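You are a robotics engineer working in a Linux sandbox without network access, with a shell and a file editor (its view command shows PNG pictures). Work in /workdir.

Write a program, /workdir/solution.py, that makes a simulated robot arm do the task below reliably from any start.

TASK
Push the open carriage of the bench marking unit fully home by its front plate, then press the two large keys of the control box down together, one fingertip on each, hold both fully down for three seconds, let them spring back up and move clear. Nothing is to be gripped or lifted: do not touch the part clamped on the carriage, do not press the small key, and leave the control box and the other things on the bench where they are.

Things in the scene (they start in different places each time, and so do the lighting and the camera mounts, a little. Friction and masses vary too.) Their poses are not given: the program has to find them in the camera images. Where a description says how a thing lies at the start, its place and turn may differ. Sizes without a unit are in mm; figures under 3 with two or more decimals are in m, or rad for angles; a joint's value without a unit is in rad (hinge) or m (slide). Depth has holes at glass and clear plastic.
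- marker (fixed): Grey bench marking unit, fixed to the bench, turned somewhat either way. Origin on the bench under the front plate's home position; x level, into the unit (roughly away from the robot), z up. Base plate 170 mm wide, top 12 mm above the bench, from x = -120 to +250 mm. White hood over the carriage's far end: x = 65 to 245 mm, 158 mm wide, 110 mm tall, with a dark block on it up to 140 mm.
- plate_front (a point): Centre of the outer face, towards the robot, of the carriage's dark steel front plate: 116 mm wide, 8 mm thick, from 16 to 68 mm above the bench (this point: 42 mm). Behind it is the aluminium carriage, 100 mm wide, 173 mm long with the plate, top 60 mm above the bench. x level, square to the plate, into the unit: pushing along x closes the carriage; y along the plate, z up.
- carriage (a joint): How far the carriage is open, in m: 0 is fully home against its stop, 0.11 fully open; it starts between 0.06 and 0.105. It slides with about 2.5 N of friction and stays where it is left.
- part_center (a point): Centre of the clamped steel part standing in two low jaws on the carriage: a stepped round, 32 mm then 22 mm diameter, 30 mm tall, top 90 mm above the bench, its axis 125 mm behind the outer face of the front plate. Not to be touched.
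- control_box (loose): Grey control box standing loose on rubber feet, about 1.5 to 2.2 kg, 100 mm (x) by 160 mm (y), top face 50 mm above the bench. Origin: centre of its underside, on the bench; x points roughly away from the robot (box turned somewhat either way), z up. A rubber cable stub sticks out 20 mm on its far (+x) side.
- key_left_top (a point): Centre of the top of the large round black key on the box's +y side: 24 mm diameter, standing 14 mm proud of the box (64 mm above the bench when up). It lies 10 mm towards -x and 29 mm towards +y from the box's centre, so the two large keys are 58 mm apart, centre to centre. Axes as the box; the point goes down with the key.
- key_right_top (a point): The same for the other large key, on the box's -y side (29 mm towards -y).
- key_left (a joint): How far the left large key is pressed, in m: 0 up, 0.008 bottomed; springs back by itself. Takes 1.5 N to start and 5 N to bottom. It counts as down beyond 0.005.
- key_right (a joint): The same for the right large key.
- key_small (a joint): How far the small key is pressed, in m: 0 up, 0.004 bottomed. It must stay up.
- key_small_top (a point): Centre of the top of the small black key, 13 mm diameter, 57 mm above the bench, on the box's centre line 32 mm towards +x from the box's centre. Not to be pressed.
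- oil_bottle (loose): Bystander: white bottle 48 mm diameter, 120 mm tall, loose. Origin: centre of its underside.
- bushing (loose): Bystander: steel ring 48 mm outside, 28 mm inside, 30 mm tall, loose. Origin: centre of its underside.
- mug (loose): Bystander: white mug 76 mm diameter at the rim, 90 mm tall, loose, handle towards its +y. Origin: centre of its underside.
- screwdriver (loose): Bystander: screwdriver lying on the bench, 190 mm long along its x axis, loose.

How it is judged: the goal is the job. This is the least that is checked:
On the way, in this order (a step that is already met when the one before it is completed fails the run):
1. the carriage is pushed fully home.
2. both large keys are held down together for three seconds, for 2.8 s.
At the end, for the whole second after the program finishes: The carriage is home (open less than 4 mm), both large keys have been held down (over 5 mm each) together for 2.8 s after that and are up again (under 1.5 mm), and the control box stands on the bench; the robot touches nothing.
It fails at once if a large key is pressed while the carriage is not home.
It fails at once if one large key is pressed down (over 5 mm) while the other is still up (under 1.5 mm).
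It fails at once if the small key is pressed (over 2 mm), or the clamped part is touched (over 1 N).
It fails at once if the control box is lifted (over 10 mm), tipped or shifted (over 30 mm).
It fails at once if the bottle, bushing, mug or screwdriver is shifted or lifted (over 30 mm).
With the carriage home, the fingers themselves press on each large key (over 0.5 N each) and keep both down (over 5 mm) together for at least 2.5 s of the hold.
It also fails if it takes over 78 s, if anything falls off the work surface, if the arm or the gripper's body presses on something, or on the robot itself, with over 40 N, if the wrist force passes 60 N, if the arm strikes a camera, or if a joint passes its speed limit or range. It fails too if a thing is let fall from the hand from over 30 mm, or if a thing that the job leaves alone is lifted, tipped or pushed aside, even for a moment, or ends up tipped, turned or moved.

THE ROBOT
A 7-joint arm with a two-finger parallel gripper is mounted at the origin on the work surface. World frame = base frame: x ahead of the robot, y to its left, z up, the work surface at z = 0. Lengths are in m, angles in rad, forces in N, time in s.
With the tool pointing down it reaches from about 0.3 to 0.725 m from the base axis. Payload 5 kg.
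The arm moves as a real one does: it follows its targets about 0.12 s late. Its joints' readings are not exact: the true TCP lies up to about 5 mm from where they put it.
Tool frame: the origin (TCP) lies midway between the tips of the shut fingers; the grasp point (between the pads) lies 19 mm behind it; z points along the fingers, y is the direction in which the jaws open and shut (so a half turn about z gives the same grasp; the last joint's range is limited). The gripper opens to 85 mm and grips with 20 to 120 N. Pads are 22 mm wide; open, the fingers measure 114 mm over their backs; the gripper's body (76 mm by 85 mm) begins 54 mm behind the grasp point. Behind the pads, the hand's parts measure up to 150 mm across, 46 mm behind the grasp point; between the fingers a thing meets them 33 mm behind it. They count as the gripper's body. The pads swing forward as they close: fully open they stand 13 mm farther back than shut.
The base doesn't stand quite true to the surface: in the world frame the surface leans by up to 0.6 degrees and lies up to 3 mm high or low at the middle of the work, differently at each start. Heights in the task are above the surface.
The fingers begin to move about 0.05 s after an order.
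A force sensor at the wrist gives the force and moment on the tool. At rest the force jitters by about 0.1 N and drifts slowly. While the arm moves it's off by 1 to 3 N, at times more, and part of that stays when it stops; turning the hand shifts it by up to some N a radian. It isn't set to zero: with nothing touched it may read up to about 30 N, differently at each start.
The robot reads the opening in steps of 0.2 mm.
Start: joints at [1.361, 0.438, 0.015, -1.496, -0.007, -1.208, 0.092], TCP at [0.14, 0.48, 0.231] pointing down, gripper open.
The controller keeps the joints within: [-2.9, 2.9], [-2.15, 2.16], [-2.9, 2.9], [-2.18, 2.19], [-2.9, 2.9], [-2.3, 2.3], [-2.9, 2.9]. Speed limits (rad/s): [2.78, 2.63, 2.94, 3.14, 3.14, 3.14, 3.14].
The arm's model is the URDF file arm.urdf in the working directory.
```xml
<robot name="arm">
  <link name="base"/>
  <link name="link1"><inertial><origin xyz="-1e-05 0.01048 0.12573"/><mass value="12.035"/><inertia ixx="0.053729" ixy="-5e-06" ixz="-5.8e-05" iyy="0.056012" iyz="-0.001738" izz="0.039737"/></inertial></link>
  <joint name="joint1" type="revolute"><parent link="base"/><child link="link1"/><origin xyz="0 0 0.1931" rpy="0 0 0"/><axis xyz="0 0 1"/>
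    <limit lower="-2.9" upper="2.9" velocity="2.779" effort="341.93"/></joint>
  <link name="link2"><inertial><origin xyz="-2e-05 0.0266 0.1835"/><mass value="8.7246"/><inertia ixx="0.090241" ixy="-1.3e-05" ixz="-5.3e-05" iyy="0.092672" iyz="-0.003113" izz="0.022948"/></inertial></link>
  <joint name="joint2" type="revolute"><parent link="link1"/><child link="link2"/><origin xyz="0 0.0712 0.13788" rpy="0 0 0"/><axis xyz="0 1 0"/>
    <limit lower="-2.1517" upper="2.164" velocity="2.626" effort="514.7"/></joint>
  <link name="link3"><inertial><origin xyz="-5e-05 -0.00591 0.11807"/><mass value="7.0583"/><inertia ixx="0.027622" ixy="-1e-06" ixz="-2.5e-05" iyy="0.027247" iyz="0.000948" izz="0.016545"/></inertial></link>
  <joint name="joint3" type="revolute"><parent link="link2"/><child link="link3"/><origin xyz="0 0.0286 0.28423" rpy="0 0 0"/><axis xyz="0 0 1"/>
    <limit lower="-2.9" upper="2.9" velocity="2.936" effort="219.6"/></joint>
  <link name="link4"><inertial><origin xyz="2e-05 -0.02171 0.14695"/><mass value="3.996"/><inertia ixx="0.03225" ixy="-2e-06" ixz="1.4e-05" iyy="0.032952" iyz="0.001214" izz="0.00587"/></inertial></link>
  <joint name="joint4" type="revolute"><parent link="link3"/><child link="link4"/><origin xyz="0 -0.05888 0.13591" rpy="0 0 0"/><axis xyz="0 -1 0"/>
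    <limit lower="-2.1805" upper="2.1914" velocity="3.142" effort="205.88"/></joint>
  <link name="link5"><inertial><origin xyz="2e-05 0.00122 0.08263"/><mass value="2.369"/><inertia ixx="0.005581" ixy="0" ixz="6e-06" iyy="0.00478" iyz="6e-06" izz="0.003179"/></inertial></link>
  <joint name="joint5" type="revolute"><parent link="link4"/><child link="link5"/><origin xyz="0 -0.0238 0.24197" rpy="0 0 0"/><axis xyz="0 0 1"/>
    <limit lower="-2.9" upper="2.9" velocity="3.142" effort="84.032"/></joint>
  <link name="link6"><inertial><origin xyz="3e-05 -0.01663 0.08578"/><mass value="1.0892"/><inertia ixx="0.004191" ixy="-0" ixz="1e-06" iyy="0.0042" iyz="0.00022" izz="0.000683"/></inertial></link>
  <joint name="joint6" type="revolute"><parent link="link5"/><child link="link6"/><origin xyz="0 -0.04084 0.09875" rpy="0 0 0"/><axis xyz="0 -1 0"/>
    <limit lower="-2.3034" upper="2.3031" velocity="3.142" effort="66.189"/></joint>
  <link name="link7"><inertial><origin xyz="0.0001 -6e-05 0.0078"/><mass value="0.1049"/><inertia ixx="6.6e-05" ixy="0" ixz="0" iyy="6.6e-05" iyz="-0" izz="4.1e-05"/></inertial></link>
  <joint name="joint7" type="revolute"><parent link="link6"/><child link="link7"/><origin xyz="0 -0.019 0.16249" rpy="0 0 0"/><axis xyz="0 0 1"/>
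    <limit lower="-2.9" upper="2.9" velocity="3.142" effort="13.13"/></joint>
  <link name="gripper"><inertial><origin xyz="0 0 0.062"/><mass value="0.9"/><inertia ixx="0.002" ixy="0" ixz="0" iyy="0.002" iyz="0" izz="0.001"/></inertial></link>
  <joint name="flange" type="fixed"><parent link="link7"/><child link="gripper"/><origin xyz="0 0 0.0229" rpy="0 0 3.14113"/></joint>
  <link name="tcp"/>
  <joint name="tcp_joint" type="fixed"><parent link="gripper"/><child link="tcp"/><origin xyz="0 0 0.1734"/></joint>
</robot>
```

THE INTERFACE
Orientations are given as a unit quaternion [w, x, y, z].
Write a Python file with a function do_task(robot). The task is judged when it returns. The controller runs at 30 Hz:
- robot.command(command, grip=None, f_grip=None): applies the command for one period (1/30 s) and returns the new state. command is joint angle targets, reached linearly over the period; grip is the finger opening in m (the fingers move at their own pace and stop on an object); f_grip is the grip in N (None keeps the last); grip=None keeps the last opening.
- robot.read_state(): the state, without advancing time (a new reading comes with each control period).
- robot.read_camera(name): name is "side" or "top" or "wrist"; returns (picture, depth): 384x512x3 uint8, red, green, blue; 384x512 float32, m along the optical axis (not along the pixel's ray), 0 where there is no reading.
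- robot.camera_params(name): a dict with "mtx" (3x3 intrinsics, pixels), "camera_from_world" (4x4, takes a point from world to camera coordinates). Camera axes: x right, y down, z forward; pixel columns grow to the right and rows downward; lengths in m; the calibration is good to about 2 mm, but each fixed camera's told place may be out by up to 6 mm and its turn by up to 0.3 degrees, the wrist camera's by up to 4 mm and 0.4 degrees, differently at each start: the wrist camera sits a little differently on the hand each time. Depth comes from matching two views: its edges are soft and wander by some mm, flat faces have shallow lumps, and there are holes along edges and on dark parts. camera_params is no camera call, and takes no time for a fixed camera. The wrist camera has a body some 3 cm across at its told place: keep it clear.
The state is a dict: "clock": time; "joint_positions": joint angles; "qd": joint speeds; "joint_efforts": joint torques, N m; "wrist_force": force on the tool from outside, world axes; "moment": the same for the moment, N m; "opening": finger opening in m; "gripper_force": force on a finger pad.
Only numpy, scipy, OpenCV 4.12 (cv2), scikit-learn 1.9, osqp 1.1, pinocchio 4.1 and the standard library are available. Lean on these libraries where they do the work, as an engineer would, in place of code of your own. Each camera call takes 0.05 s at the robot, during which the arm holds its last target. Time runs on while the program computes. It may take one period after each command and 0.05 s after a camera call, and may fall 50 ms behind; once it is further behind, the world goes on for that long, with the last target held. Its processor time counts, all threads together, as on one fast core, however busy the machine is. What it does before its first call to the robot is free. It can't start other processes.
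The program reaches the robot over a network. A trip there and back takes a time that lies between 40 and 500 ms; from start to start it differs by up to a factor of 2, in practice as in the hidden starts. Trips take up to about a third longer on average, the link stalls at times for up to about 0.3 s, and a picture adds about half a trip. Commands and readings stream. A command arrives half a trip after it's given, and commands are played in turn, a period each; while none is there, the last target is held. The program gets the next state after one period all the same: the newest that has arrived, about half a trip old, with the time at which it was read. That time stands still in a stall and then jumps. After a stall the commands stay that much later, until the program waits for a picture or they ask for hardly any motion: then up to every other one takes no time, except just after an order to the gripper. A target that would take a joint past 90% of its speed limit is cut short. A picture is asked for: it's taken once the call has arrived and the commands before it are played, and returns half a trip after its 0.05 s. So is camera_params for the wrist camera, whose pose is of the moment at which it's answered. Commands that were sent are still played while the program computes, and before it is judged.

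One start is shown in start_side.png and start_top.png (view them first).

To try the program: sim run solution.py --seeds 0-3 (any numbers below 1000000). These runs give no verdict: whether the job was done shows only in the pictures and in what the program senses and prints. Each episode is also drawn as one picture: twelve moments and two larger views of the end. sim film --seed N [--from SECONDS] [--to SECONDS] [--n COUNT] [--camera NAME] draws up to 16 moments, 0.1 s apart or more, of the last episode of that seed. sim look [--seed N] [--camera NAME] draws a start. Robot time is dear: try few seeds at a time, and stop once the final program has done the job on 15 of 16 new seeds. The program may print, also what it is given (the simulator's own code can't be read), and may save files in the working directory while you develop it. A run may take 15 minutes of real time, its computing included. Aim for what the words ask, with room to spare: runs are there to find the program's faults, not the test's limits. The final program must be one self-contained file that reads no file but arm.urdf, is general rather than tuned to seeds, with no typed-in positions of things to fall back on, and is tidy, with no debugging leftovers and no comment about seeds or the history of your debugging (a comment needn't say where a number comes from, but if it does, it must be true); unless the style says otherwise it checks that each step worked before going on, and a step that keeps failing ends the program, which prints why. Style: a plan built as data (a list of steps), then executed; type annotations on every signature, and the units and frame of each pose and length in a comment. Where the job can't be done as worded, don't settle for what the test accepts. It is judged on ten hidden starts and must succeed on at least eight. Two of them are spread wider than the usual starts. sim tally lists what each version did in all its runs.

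```bash
cd /workdir; ls -la; sim --help; nproc; python3 --version
```

View /workdir/start_side.png

View /workdir/start_top.png

```text
total 540
drwxr-xr-x  3 agent agent   4096 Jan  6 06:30 .
drwxr-xr-x 23 root  root    4096 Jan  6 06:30 ..
-rw-r--r--  1 agent agent   3484 Jan  1  1970 arm.urdf
drwxr-xr-x  2 agent agent   4096 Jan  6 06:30 pics
-rw-r--r--  1 agent agent 276429 Jan  1  1970 start_side.png
-rw-r--r--  1 agent agent 254854 Jan  1  1970 start_top.png
usage: sim [-h] {run,look,film,tally} ...

positional arguments:
  {run,look,film,tally}

options:
  -h, --help            show this help message and exit
4
Python 3.13.15
```

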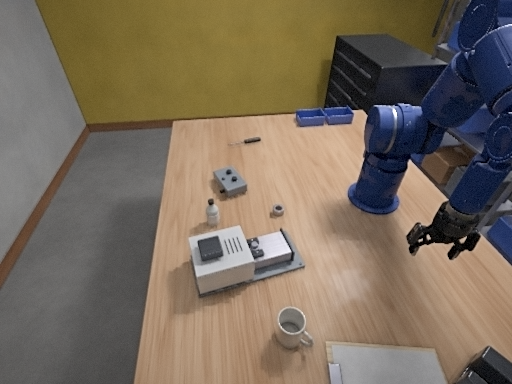

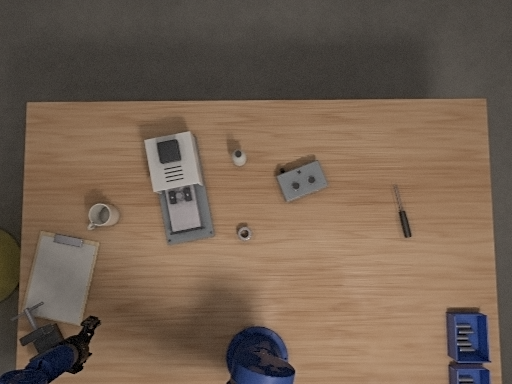

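```bash
cd /workdir; for c in run look film tally; do sim $c --help; done; ls -la pics; sim tally; python3 -c "import matplotlib" ; python3 -c "import PIL"; pip list 2>/dev/null
```

```bash
cd /workdir; sim look --seed 0 --camera wrist; for s in 1 2 3 4 5 6; do sim look --seed $s --camera top; done; ls pics
```

```text
usage: sim run [-h] [--seeds SEEDS] [--film] program

positional arguments:
  program

options:
  -h, --help     show this help message and exit
  --seeds SEEDS
  --film
usage: sim look [-h] [--seed SEED] [--camera CAMERA]

options:
  -h, --help       show this help message and exit
  --seed SEED
  --camera CAMERA
usage: sim film [-h] [--seed SEED] [--from START] [--to STOP] [--n N]
                [--camera CAMERA]

options:
  -h, --help       show this help message and exit
  --seed SEED
  --from START
  --to STOP
  --n N
  --camera CAMERA
usage: sim tally [-h] [program]

positional arguments:
  program

options:
  -h, --help  show this help message and exit
total 8
drwxr-xr-x 2 agent agent 4096 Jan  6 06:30 .
drwxr-xr-x 3 agent agent 4096 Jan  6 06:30 ..
no runs yet
Traceback (most recent call last):
  File "<string>", line 1, in <module>
    import matplotlib
ModuleNotFoundError: No module named 'matplotlib'
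```

```text
picture: /workdir/pics/look_1.png
picture: /workdir/pics/look_2.png
picture: /workdir/pics/look_3.png
picture: /workdir/pics/look_4.png
picture: /workdir/pics/look_5.png
picture: /workdir/pics/look_6.png
picture: /workdir/pics/look_7.png
look_1.png
look_2.png
look_3.png
look_4.png
look_5.png
look_6.png
look_7.png
```

```bash
cd /workdir; python3 -c "
import cv2,numpy as np
ims=[cv2.imread(f'pics/look_{i}.png') for i in range(2,8)]
print([i.shape for i in ims])
cv2.imwrite('m.png',np.vstack([np.hstack(ims[:3]),np.hstack(ims[3:])]))"
```

View /workdir/m.png

View /workdir/pics/look_1.png

```text
[(384, 512, 3), (384, 512, 3), (384, 512, 3), (384, 512, 3), (384, 512, 3), (384, 512, 3)]
```

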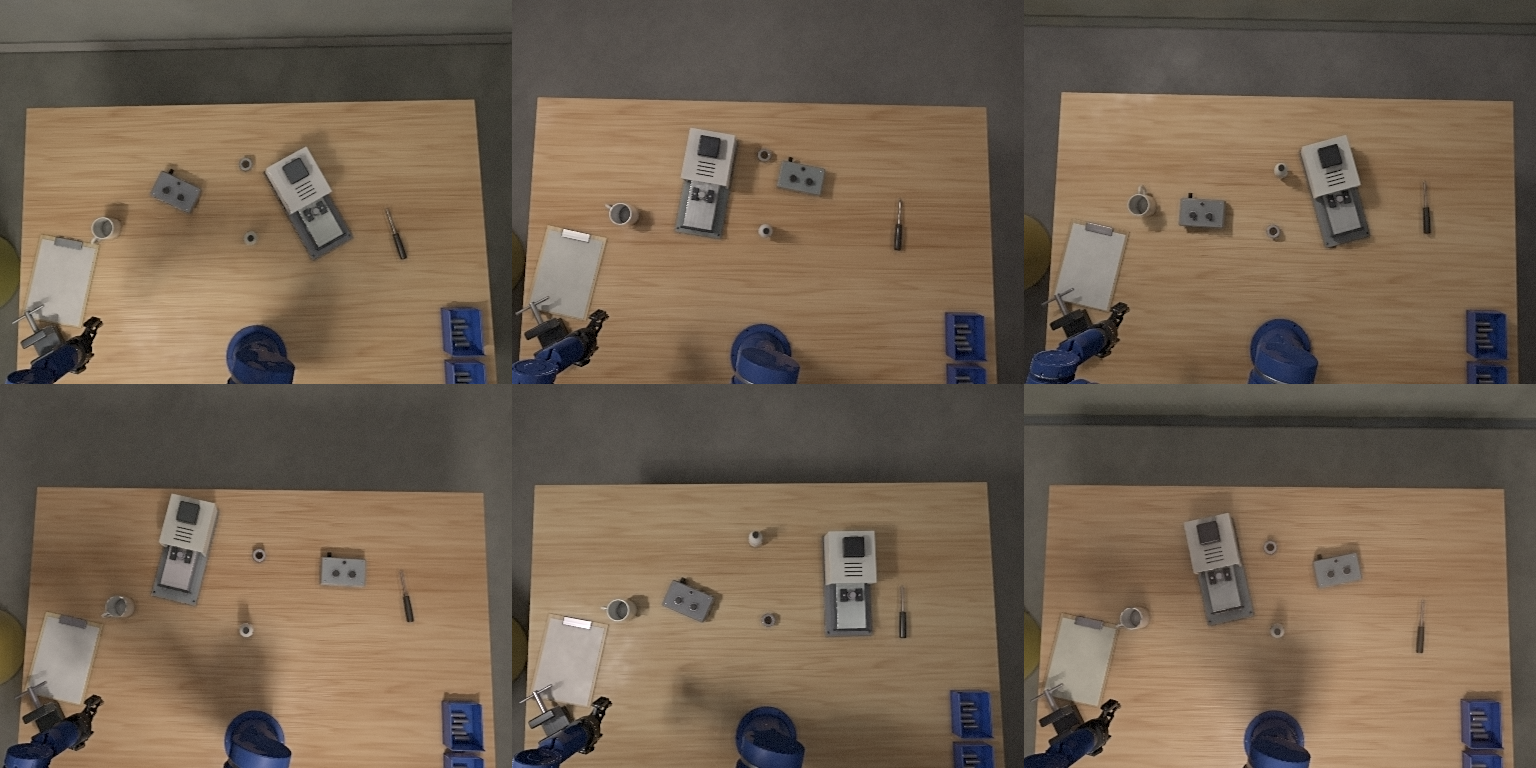

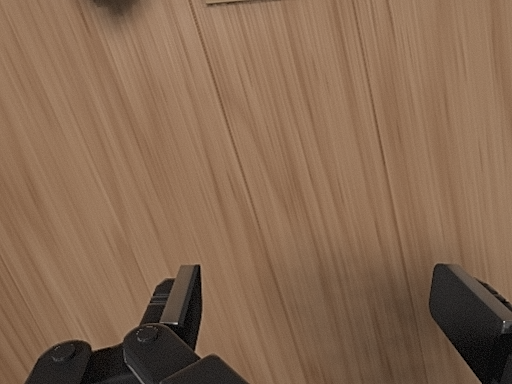

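```bash
cd /workdir; mkdir -p data; cat > probe.py <<'E'
import numpy as np, pickle, time, os
def do_task(robot):
    out={}
    s=robot.read_state(); print(s)
    out['s']=s
    for c in ('top','side','wrist'):
        out[c]=(*robot.read_camera(c),robot.camera_params(c)); print(c,robot.read_state()['clock'])
    q=np.array(s['joint_positions'])
    if not os.path.exists('data/p0.pkl'):
      for g in (0.05,0.0):
        for i in range(30):
            s=robot.command(q,grip=g); 
            if i%3==0: print(round(s['clock'],3),s['opening'],s['gripper_force'],np.round(s['wrist_force'],2))
        out[f'w{g}']=(*robot.read_camera('wrist'),robot.camera_params('wrist'),s)
    n=len([f for f in os.listdir('data') if f.startswith('p')])
    pickle.dump(out,open(f'data/p{n}.pkl','wb'))
E
time sim run probe.py --seeds 1; sim run probe.py --seeds 2-4 | cut -c1-200; ls data pics
```

```text
seed 1: ran (4.72 s)
  peaks (forces smoothed over 0.04 s; joint_speed as a share of its limit): {'wrist_N': 0.11, 'joint_speed': 0.0}
  printed:
    {'clock': 0.0, 'joint_positions': array([ 1.36131318,  0.43814826,  0.01509058, -1.49683336, -0.00670746,
           -1.20798323,  0.09168695]), 'qd': array([-1.41019554e-03,  3.66871867e-05,  1.57948920e-03,  1.73559598e-03,
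            7.92893254e-04,  7.62573565e-04,  4.78627684e-04]), 'joint_efforts': array([-4.79573824e-01, -5.19941709e+01, -3.49099140e+00,  1.89298699e+01,
           -1.08445638e+00, -7.06772627e-03,  1.47140162e-02]), 'wrist_force': array([  2.83075909, -17.9450478 ,  -8.15311451]), 'moment': array([-0.2057243 ,  0.05138482, -0.19877657]), 'gripper_force': 0.0, 'opening': 0.085426}
    top 0.15
    side 0.3583
    wrist 0.6917
    0.717 0.085426 0.0 [  2.79 -17.96  -8.09]
    0.825 0.085426 0.0 [  2.8  -17.99  -8.13]
    0.917 0.07865 0.0 [  2.83 -17.99  -8.08]
    1.025 0.063888 0.0 [  2.7  -17.87  -8.27]
    1.117 0.05082 0.0 [  2.83 -17.91  -8.24]
    1.225 0.050094 0.0 [  2.76 -17.95  -8.16]
    1.308 0.050094 0.0 [  2.9  -17.85  -7.95]
    1.425 0.050094 0.0 [  2.85 -17.85  -8.07]
    1.517 0.050094 0.0 [  2.68 -17.8   -8.13]
    1.625 0.050094 0.0 [  2.8 -17.9  -8. ]
    2.05 0.050094 0.0 [  2.89 -17.74  -8.  ]
    2.15 0.050094 0.0 [  2.75 -17.88  -8.08]
    2.258 0.039204 0.0 [  2.77 -17.83  -8.06]
    2.358 0.0242 0.0 [  2.84 -17.97  -8.02]
    2.458 0.009196 0.0 [  2.72 -17.85  -8.15]
    2.558 0.0 0.0 [  2.78 -17.76  -8.15]
    2.658 0.0 0.0 [  2.77 -17.94  -8.1 ]
    2.758 0.0 0.0 [  2.74 -17.92  -8.04]
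    2.858 0.0 0.0 [  2.72 -17.78  -8.35]
    2.95 0.0 0.0 [  2.86 -17.82  -8.21]
seed 1 drawn, picture: /workdir/pics/film_1_1.png
1 run
seed 2: ran (2.0 s)
  peaks (forces smoothed over 0.04 s; joint_speed as a share of its limit): {'wrist_N': 0.04, 'joint_speed': 0.0}
  printed:
    {'clock': 0.0, 'joint_positions': array([ 1.36134539,  0.43815586,  0.01510786, -1.49680189, -0.00674392,
           -1.20795555,  0.09170775]), 'qd': array([ 0.0009368 ,  0.00052564,  0.00083976, -0.00127283,  0.00070755,
            0.00080624,  0.00029569]), 'joint_efforts': array([ 1.08444346e-01, -7.13377098e+01, -3.40311471e+00,  1.88123915e+01,
           -1.06526624e+00, -4.19017062e-02, -2.59193114e-03]), 'wrist_force': array([ -0.7309165 ,  -6.87994632, -27.1247075 ]), 'moment': array([ 0.20932225,  0.38590867, -0.10466013]), 'gripper_for
    top 0.2333
    side 0.3917
    wrist 0.6583
seed 3: ran (2.26 s)
  peaks (forces smoothed over 0.04 s; joint_speed as a share of its limit): {'wrist_N': 0.02, 'joint_speed': 0.0}
  printed:
    {'clock': 0.0, 'joint_positions': array([ 1.36130808,  0.43814862,  0.01507166, -1.49680622, -0.00666966,
           -1.20799788,  0.09171768]), 'qd': array([ 4.44095512e-05,  7.87422251e-04, -4.21681517e-04, -8.50275335e-04,
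           -1.71964457e-04, -7.54938776e-04, -7.55882795e-05]), 'joint_efforts': array([ 5.48382896e-01, -7.11463317e+01, -3.18621524e+00,  2.59675598e+01,
           -1.04029989e+00, -2.46331880e-02,  1.80995118e-02]), 'wrist_force': array([ 8.8945312 , -0.05170642,  0.79949781]), 'moment': array([ 0.00308752, -0.12015343, -0.06864454]), 'gripper_force'
    top 0.2
    side 0.4333
    wrist 0.8833
seed 4: ran (1.91 s)
  peaks (forces smoothed over 0.04 s; joint_speed as a share of its limit): {'wrist_N': 0.03, 'joint_speed': 0.0}
  printed:
    {'clock': 0.0, 'joint_positions': array([ 1.36131828,  0.43814913,  0.01510029, -1.49678367, -0.00670162,
           -1.20800209,  0.0916497 ]), 'qd': array([-4.68273511e-04, -5.91669579e-04, -5.36633444e-04,  2.70248643e-04,
            4.22181337e-04,  1.57335109e-04, -4.52046741e-05]), 'joint_efforts': array([-3.50094390e-01, -5.19821204e+01, -3.45068592e+00,  2.60967764e+01,
           -1.09485175e+00,  1.15216486e-02, -6.52255706e-03]), 'wrist_force': array([-22.11840492,  -1.83543614,  -6.69882167]), 'moment': array([ 0.02598835,  0.69090471, -0.24185762]), 'gripper_for
    top 0.1417
    side 0.3
    wrist 0.55
3 run
data:
p0.pkl
p1.pkl
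p2.pkl
p3.pkl

pics:
film_1_1.png
look_1.png
look_2.png
look_3.png
look_4.png
look_5.png
look_6.png
look_7.png

real	0m9.882s
user	0m0.029s
sys	0m0.008s
```

```bash
cd /workdir; cat > an.py <<'E'
import pickle,numpy as np,cv2,pinocchio as pin
np.set_printoptions(precision=4,suppress=True,linewidth=150)
m=pin.buildModelFromUrdf('arm.urdf');d=m.createData();fid=m.getFrameId('tcp')
def fk(q):
    pin.framesForwardKinematics(m,d,np.array(q));return d.oMf[fid].homogeneous.copy()
def cloud(dep,p):
    K=np.array(p['mtx']);T=np.linalg.inv(p['camera_from_world'])
    v,u=np.indices(dep.shape)
    P=np.stack([(u-K[0,2])/K[0,0]*dep,(v-K[1,2])/K[1,1]*dep,dep],-1)
    return P@T[:3,:3].T+T[:3,3]
def col(z,lo,hi,valid):
    c=cv2.applyColorMap(np.clip((z-lo)/(hi-lo)*255,0,255).astype(np.uint8),cv2.COLORMAP_TURBO);c[~valid]=0;return c
E
python3 - <<'E'
from an import *
rows=[]
for i in range(4):
    o=pickle.load(open(f'data/p{i}.pkl','rb'))
    T=fk(o['s']['joint_positions'])
    if i==0:
        print(T)
        for c in ('top','side','wrist'): print(c,o[c][2]['mtx'],np.linalg.inv(o[c][2]['camera_from_world']),o[c][2].keys())
    print(np.linalg.inv(T)@np.linalg.inv(o['wrist'][2]['camera_from_world']))
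    im,dep,p=o['top'];P=cloud(dep,p)
    rows.append(cv2.resize(col(P[...,2],-.01,.15,dep>0)[80:280,80:440],None,fx=2,fy=2,interpolation=0))
cv2.imwrite('m.png',np.vstack([np.hstack(rows[:2]),np.hstack(rows[2:])]))
o=pickle.load(open('data/p0.pkl','rb'))
a=[];b=[]
for k in ('wrist','w0.05','w0.0'):
    a.append(o[k][0][...,::-1]);b.append(col(o[k][1],.05,.4,o[k][1]>0))
cv2.imwrite('m2.png',np.vstack([np.hstack(a),np.hstack(b)]))
E
```

View /workdir/m.png

View /workdir/m2.png

```text
[[ 0.2808  0.9598 -0.0004  0.1403]
 [ 0.9598 -0.2808 -0.0013  0.4795]
 [-0.0013 -0.     -1.      0.2308]
 [ 0.      0.      0.      1.    ]]
top [[389.2161   0.     249.8386]
 [  0.     389.2161 194.5584]
 [  0.       0.       1.    ]] [[-0.0201 -0.9958  0.0895  0.4429]
 [-0.9998  0.0203  0.0008  0.0194]
 [-0.0026 -0.0895 -0.996   1.4305]
 [ 0.      0.      0.      1.    ]] dict_keys(['mtx', 'camera_from_world'])
side [[288.0236   0.     250.2731]
 [  0.     288.0236 194.8294]
 [  0.       0.       1.    ]] [[-0.9899  0.099  -0.1011  0.6831]
 [ 0.1412  0.6496 -0.747   0.8794]
 [-0.0083 -0.7538 -0.6571  0.8296]
 [ 0.      0.      0.      1.    ]] dict_keys(['mtx', 'camera_from_world'])
wrist [[388.355    0.     252.1221]
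 [  0.     388.355  190.7781]
 [  0.       0.       1.    ]] [[ 0.9598 -0.2685 -0.0814  0.1388]
 [-0.2805 -0.9186 -0.2782  0.5562]
 [-0.0001  0.2899 -0.9571  0.3722]
 [ 0.      0.      0.      1.    ]] dict_keys(['mtx', 'camera_from_world'])
[[ 0.0003 -0.9575 -0.2886  0.073 ]
 [ 1.      0.0003  0.0001 -0.023 ]
 [ 0.     -0.2886  0.9575 -0.1415]
 [ 0.      0.      0.      1.    ]]
[[ 0.0003 -0.9574 -0.2886  0.073 ]
 [ 1.      0.0003  0.     -0.0229]
 [ 0.0001 -0.2886  0.9574 -0.1415]
 [ 0.      0.      0.      1.    ]]
[[ 0.0004 -0.9575 -0.2886  0.073 ]
 [ 1.      0.0003  0.0001 -0.0229]
 [ 0.     -0.2886  0.9575 -0.1415]
 [ 0.      0.      0.      1.    ]]
[[ 0.0003 -0.9574 -0.2886  0.073 ]
 [ 1.      0.0003  0.0001 -0.0229]
 [ 0.     -0.2886  0.9574 -0.1415]
 [ 0.      0.      0.      1.    ]]
```

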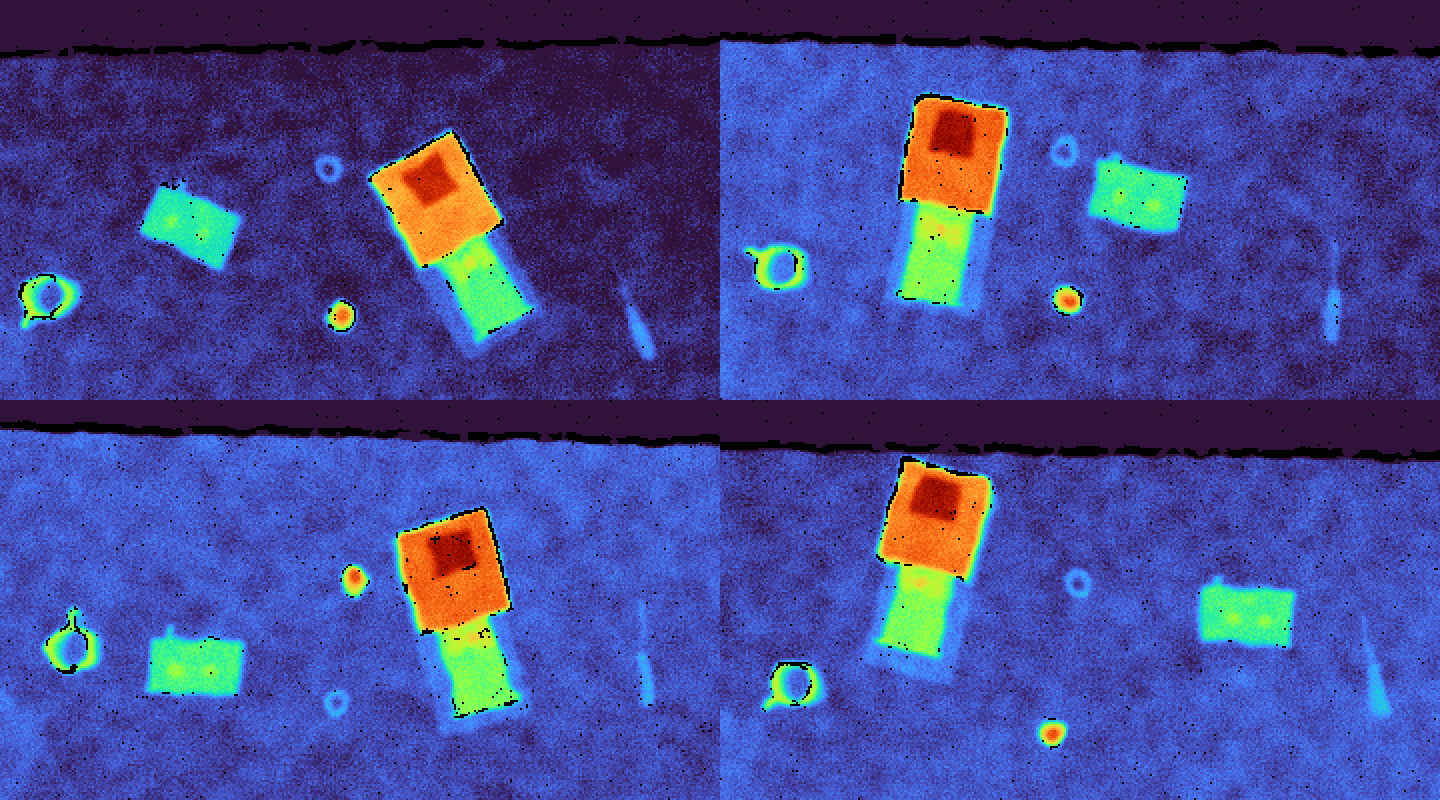

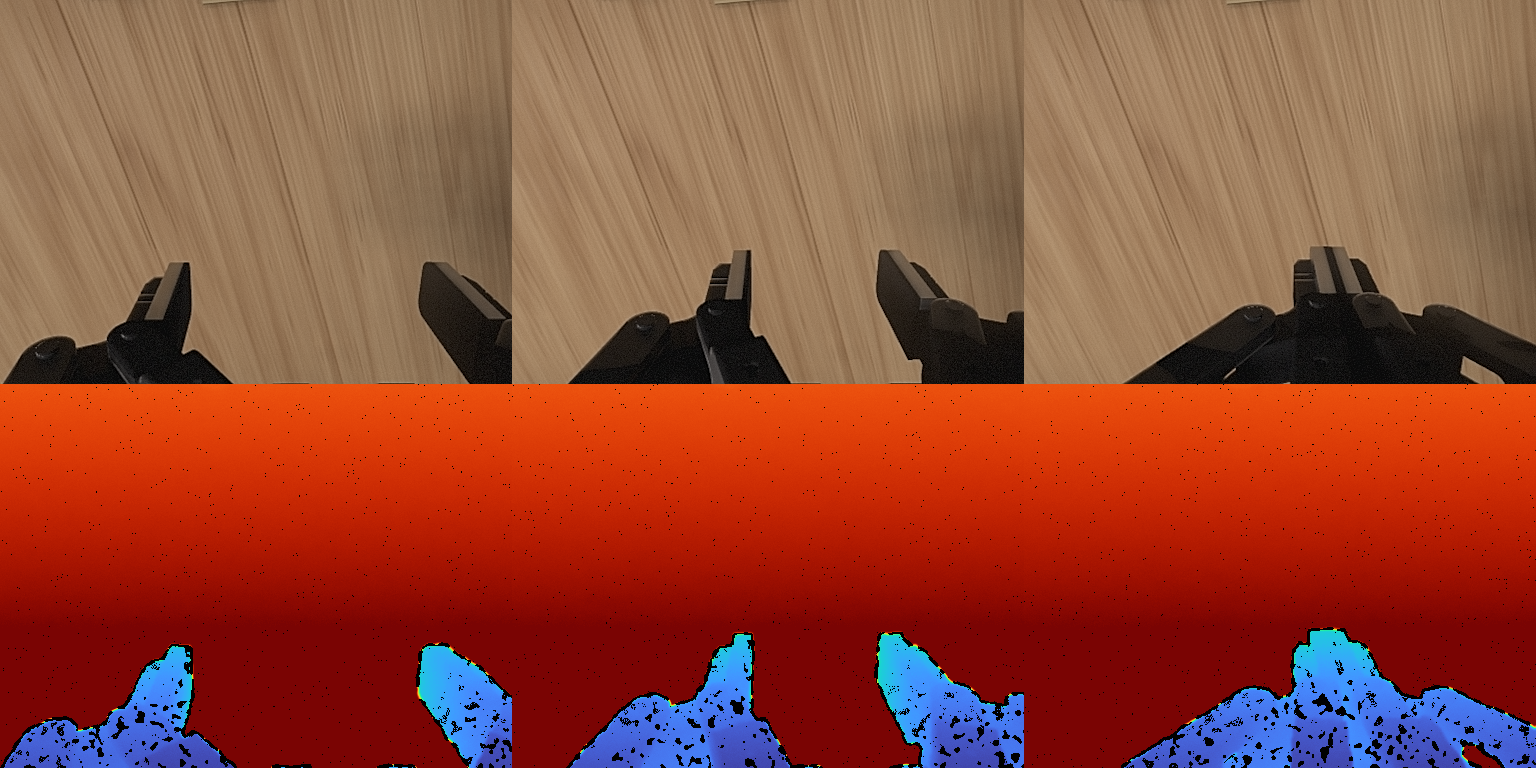

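```bash
cd /workdir; python3 - <<'E'
from an import *
tiles=[]
for i,k in [(0,'wrist'),(0,'w0.05'),(0,'w0.0'),(1,'wrist'),(2,'wrist'),(3,'wrist')]:
    o=pickle.load(open(f'data/p{i}.pkl','rb'))
    T=fk(o['s']['joint_positions']); im,dep,p=o[k][:3]
    P=cloud(dep,p); Q=(P-T[:3,3])@T[:3,:3]; ok=(dep>0)&(Q[...,2]<.02)&(Q[...,2]>-.08)
    q=Q[ok]*1000
    a=np.full((400,640,3),255,np.uint8);b=np.full((240,640,3),255,np.uint8)
    for g in range(-80,81,10):
        cv2.line(a,(320+g*4,0),(320+g*4,400),(220,220,220));cv2.line(b,(320+g*4,0),(320+g*4,400),(220,220,220))
        cv2.line(a,(0,320+g*4),(640,320+g*4),(220,220,220) if g else (0,0,0));cv2.line(b,(0,120+g*4),(640,120+g*4),(220,220,220) if g else (0,0,0))
    c=col(q[:,0][:,None],-15,25,np.ones((len(q),1),bool))[:,0]
    a[np.clip(320+q[:,2]*4,0,399).astype(int),np.clip(320+q[:,1]*4,0,639).astype(int)]=c
    s=q[:,2]>-35
    b[np.clip(120-q[s,0]*4,0,239).astype(int),np.clip(320+q[s,1]*4,0,639).astype(int)]=c[s]
    tiles.append(np.vstack([a,b]))
cv2.imwrite('m.png',np.vstack([np.hstack(tiles[:3]),np.hstack(tiles[3:])]))
# reach
def ik(T,q):
    q=q.copy();fr=[0,1,3,4,5,6]
    for _ in range(100):
        pin.framesForwardKinematics(m,d,q);e=pin.log6(d.oMf[fid].actInv(pin.SE3(T))).vector
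        J=pin.computeFrameJacobian(m,d,q,fid)[:,fr]
        q[fr]+=0.5*np.linalg.solve(J.T@J+1e-4*np.eye(6),J.T@e)
    return q,np.linalg.norm(e)
for z in (.04,.15,.2,.28):
  for r in (.25,.3,.35,.5,.7,.75,.78):
    T=np.diag([1.,-1,-1,1]);T[:3,3]=[r,0,z]
    print(z,r,*ik(T,np.array([0,.438,0,-1.5,0,-1.2,0])))
E
for s in 7 8 9 10 11 12 13 14 15 16 17 18; do sim look --seed $s --camera top >/dev/null; done
python3 -c "
import cv2,numpy as np
ims=[cv2.imread(f'pics/look_{i}.png')[70:] for i in range(8,20)]
cv2.imwrite('m2.png',np.vstack([np.hstack(ims[i:i+3]) for i in (0,3,6,9)]))"
```

View /workdir/m.png

View /workdir/m2.png

```text
0.04 0.25 [ 0.1717  0.3569  0.     -2.4882  0.     -0.2965  0.1722] 2.4382855956302783e-16
0.04 0.3 [ 0.1429  0.4172  0.     -2.3434  0.     -0.381   0.1433] 3.300598815011206e-16
0.04 0.35 [ 0.1224  0.4816  0.     -2.195   0.     -0.465   0.1228] 1.8531327790257655e-16
0.04 0.5 [ 0.0855  0.6998  0.     -1.7104 -0.     -0.7314  0.086 ] 6.654281399467613e-17
0.04 0.7 [ 0.0611  1.1196  0.     -0.7966  0.     -1.2254  0.0615] 3.0784216181680573e-16
0.04 0.75 [ 0.057   1.3419  0.     -0.3099  0.     -1.4899  0.0575] 1.490861066633705e-16
0.04 0.78 [ 0.0555  1.3383  0.     -0.3251 -0.0002 -1.4753  0.0559] 0.020723347716395925
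0.15 0.25 [ 0.1717  0.0161  0.     -2.3457  0.     -0.7798  0.1722] 2.7280158985413225e-16
0.15 0.3 [ 0.1429  0.1288  0.     -2.2188 -0.     -0.794   0.1433] 8.544738424524529e-17
0.15 0.35 [ 0.1224  0.2328  0.     -2.083  -0.     -0.8258  0.1228] 2.104531664550227e-16
0.15 0.5 [ 0.0855  0.5289  0.     -1.6156 -0.     -0.9971  0.086 ] 1.3929124671687314e-16
0.15 0.7 [ 0.0611  1.0299  0.     -0.6542 -0.     -1.4575  0.0615] 3.367403488625501e-17
0.15 0.75 [ 0.0573  1.2865  0.     -0.1139 -0.0001 -1.7398  0.0578] 0.008708401718755514
0.15 0.78 [ 0.0551  1.1993  0.     -0.3253 -0.0001 -1.6154  0.0556] 0.07564911100970767
0.2 0.25 [ 0.1717 -0.0857  0.     -2.2508  0.     -0.9765  0.1722] 1.1736185613586108e-16
0.2 0.3 [ 0.1429  0.0369  0.     -2.1327 -0.     -0.972   0.1433] 1.289087773143598e-16
0.2 0.35 [ 0.1224  0.1504  0.     -2.0034  0.     -0.9878  0.1228] 9.633287308687054e-17
0.2 0.5 [ 0.0855  0.4709  0.     -1.5447 -0.     -1.126   0.086 ] 8.563480484310225e-17
0.2 0.7 [ 0.0611  1.0203  0.     -0.5269  0.     -1.5944  0.0615] 2.81984347915051e-17
0.2 0.75 [ 0.0573  1.2992  0.      0.0529 -0.0001 -1.8943  0.0577] 0.0300494772634184
0.2 0.78 [ 0.0551  1.4142  0.      0.288  -0.0001 -2.0142  0.0555] 0.05647038809352321
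0.28 0.25 [ 0.1717 -0.1862  0.     -2.0705 -0.     -1.2573  0.1722] 2.5317950293668105e-16
0.28 0.3 [ 0.1429 -0.0595  0.     -1.964   0.     -1.2371  0.1433] 1.1370057734366616e-16
0.28 0.35 [ 0.1224  0.0606  0.     -1.8438 -0.     -1.2372  0.1228] 6.898968492810676e-18
0.28 0.5 [ 0.0855  0.4074  0.     -1.3941  0.     -1.34    0.086 ] 5.908901840045998e-18
0.28 0.7 [ 0.0613  1.1557  0.     -0.     -0.0001 -1.9851  0.0617] 0.002497849497142758
0.28 0.75 [ 0.0576  0.9549  0.     -0.4985 -0.0001 -1.6855  0.058 ] 0.11727972293129509
0.28 0.78 [ 0.0556  1.6851  0.      1.0986 -0.0002 -2.5519  0.056 ] 0.077815276134293
```

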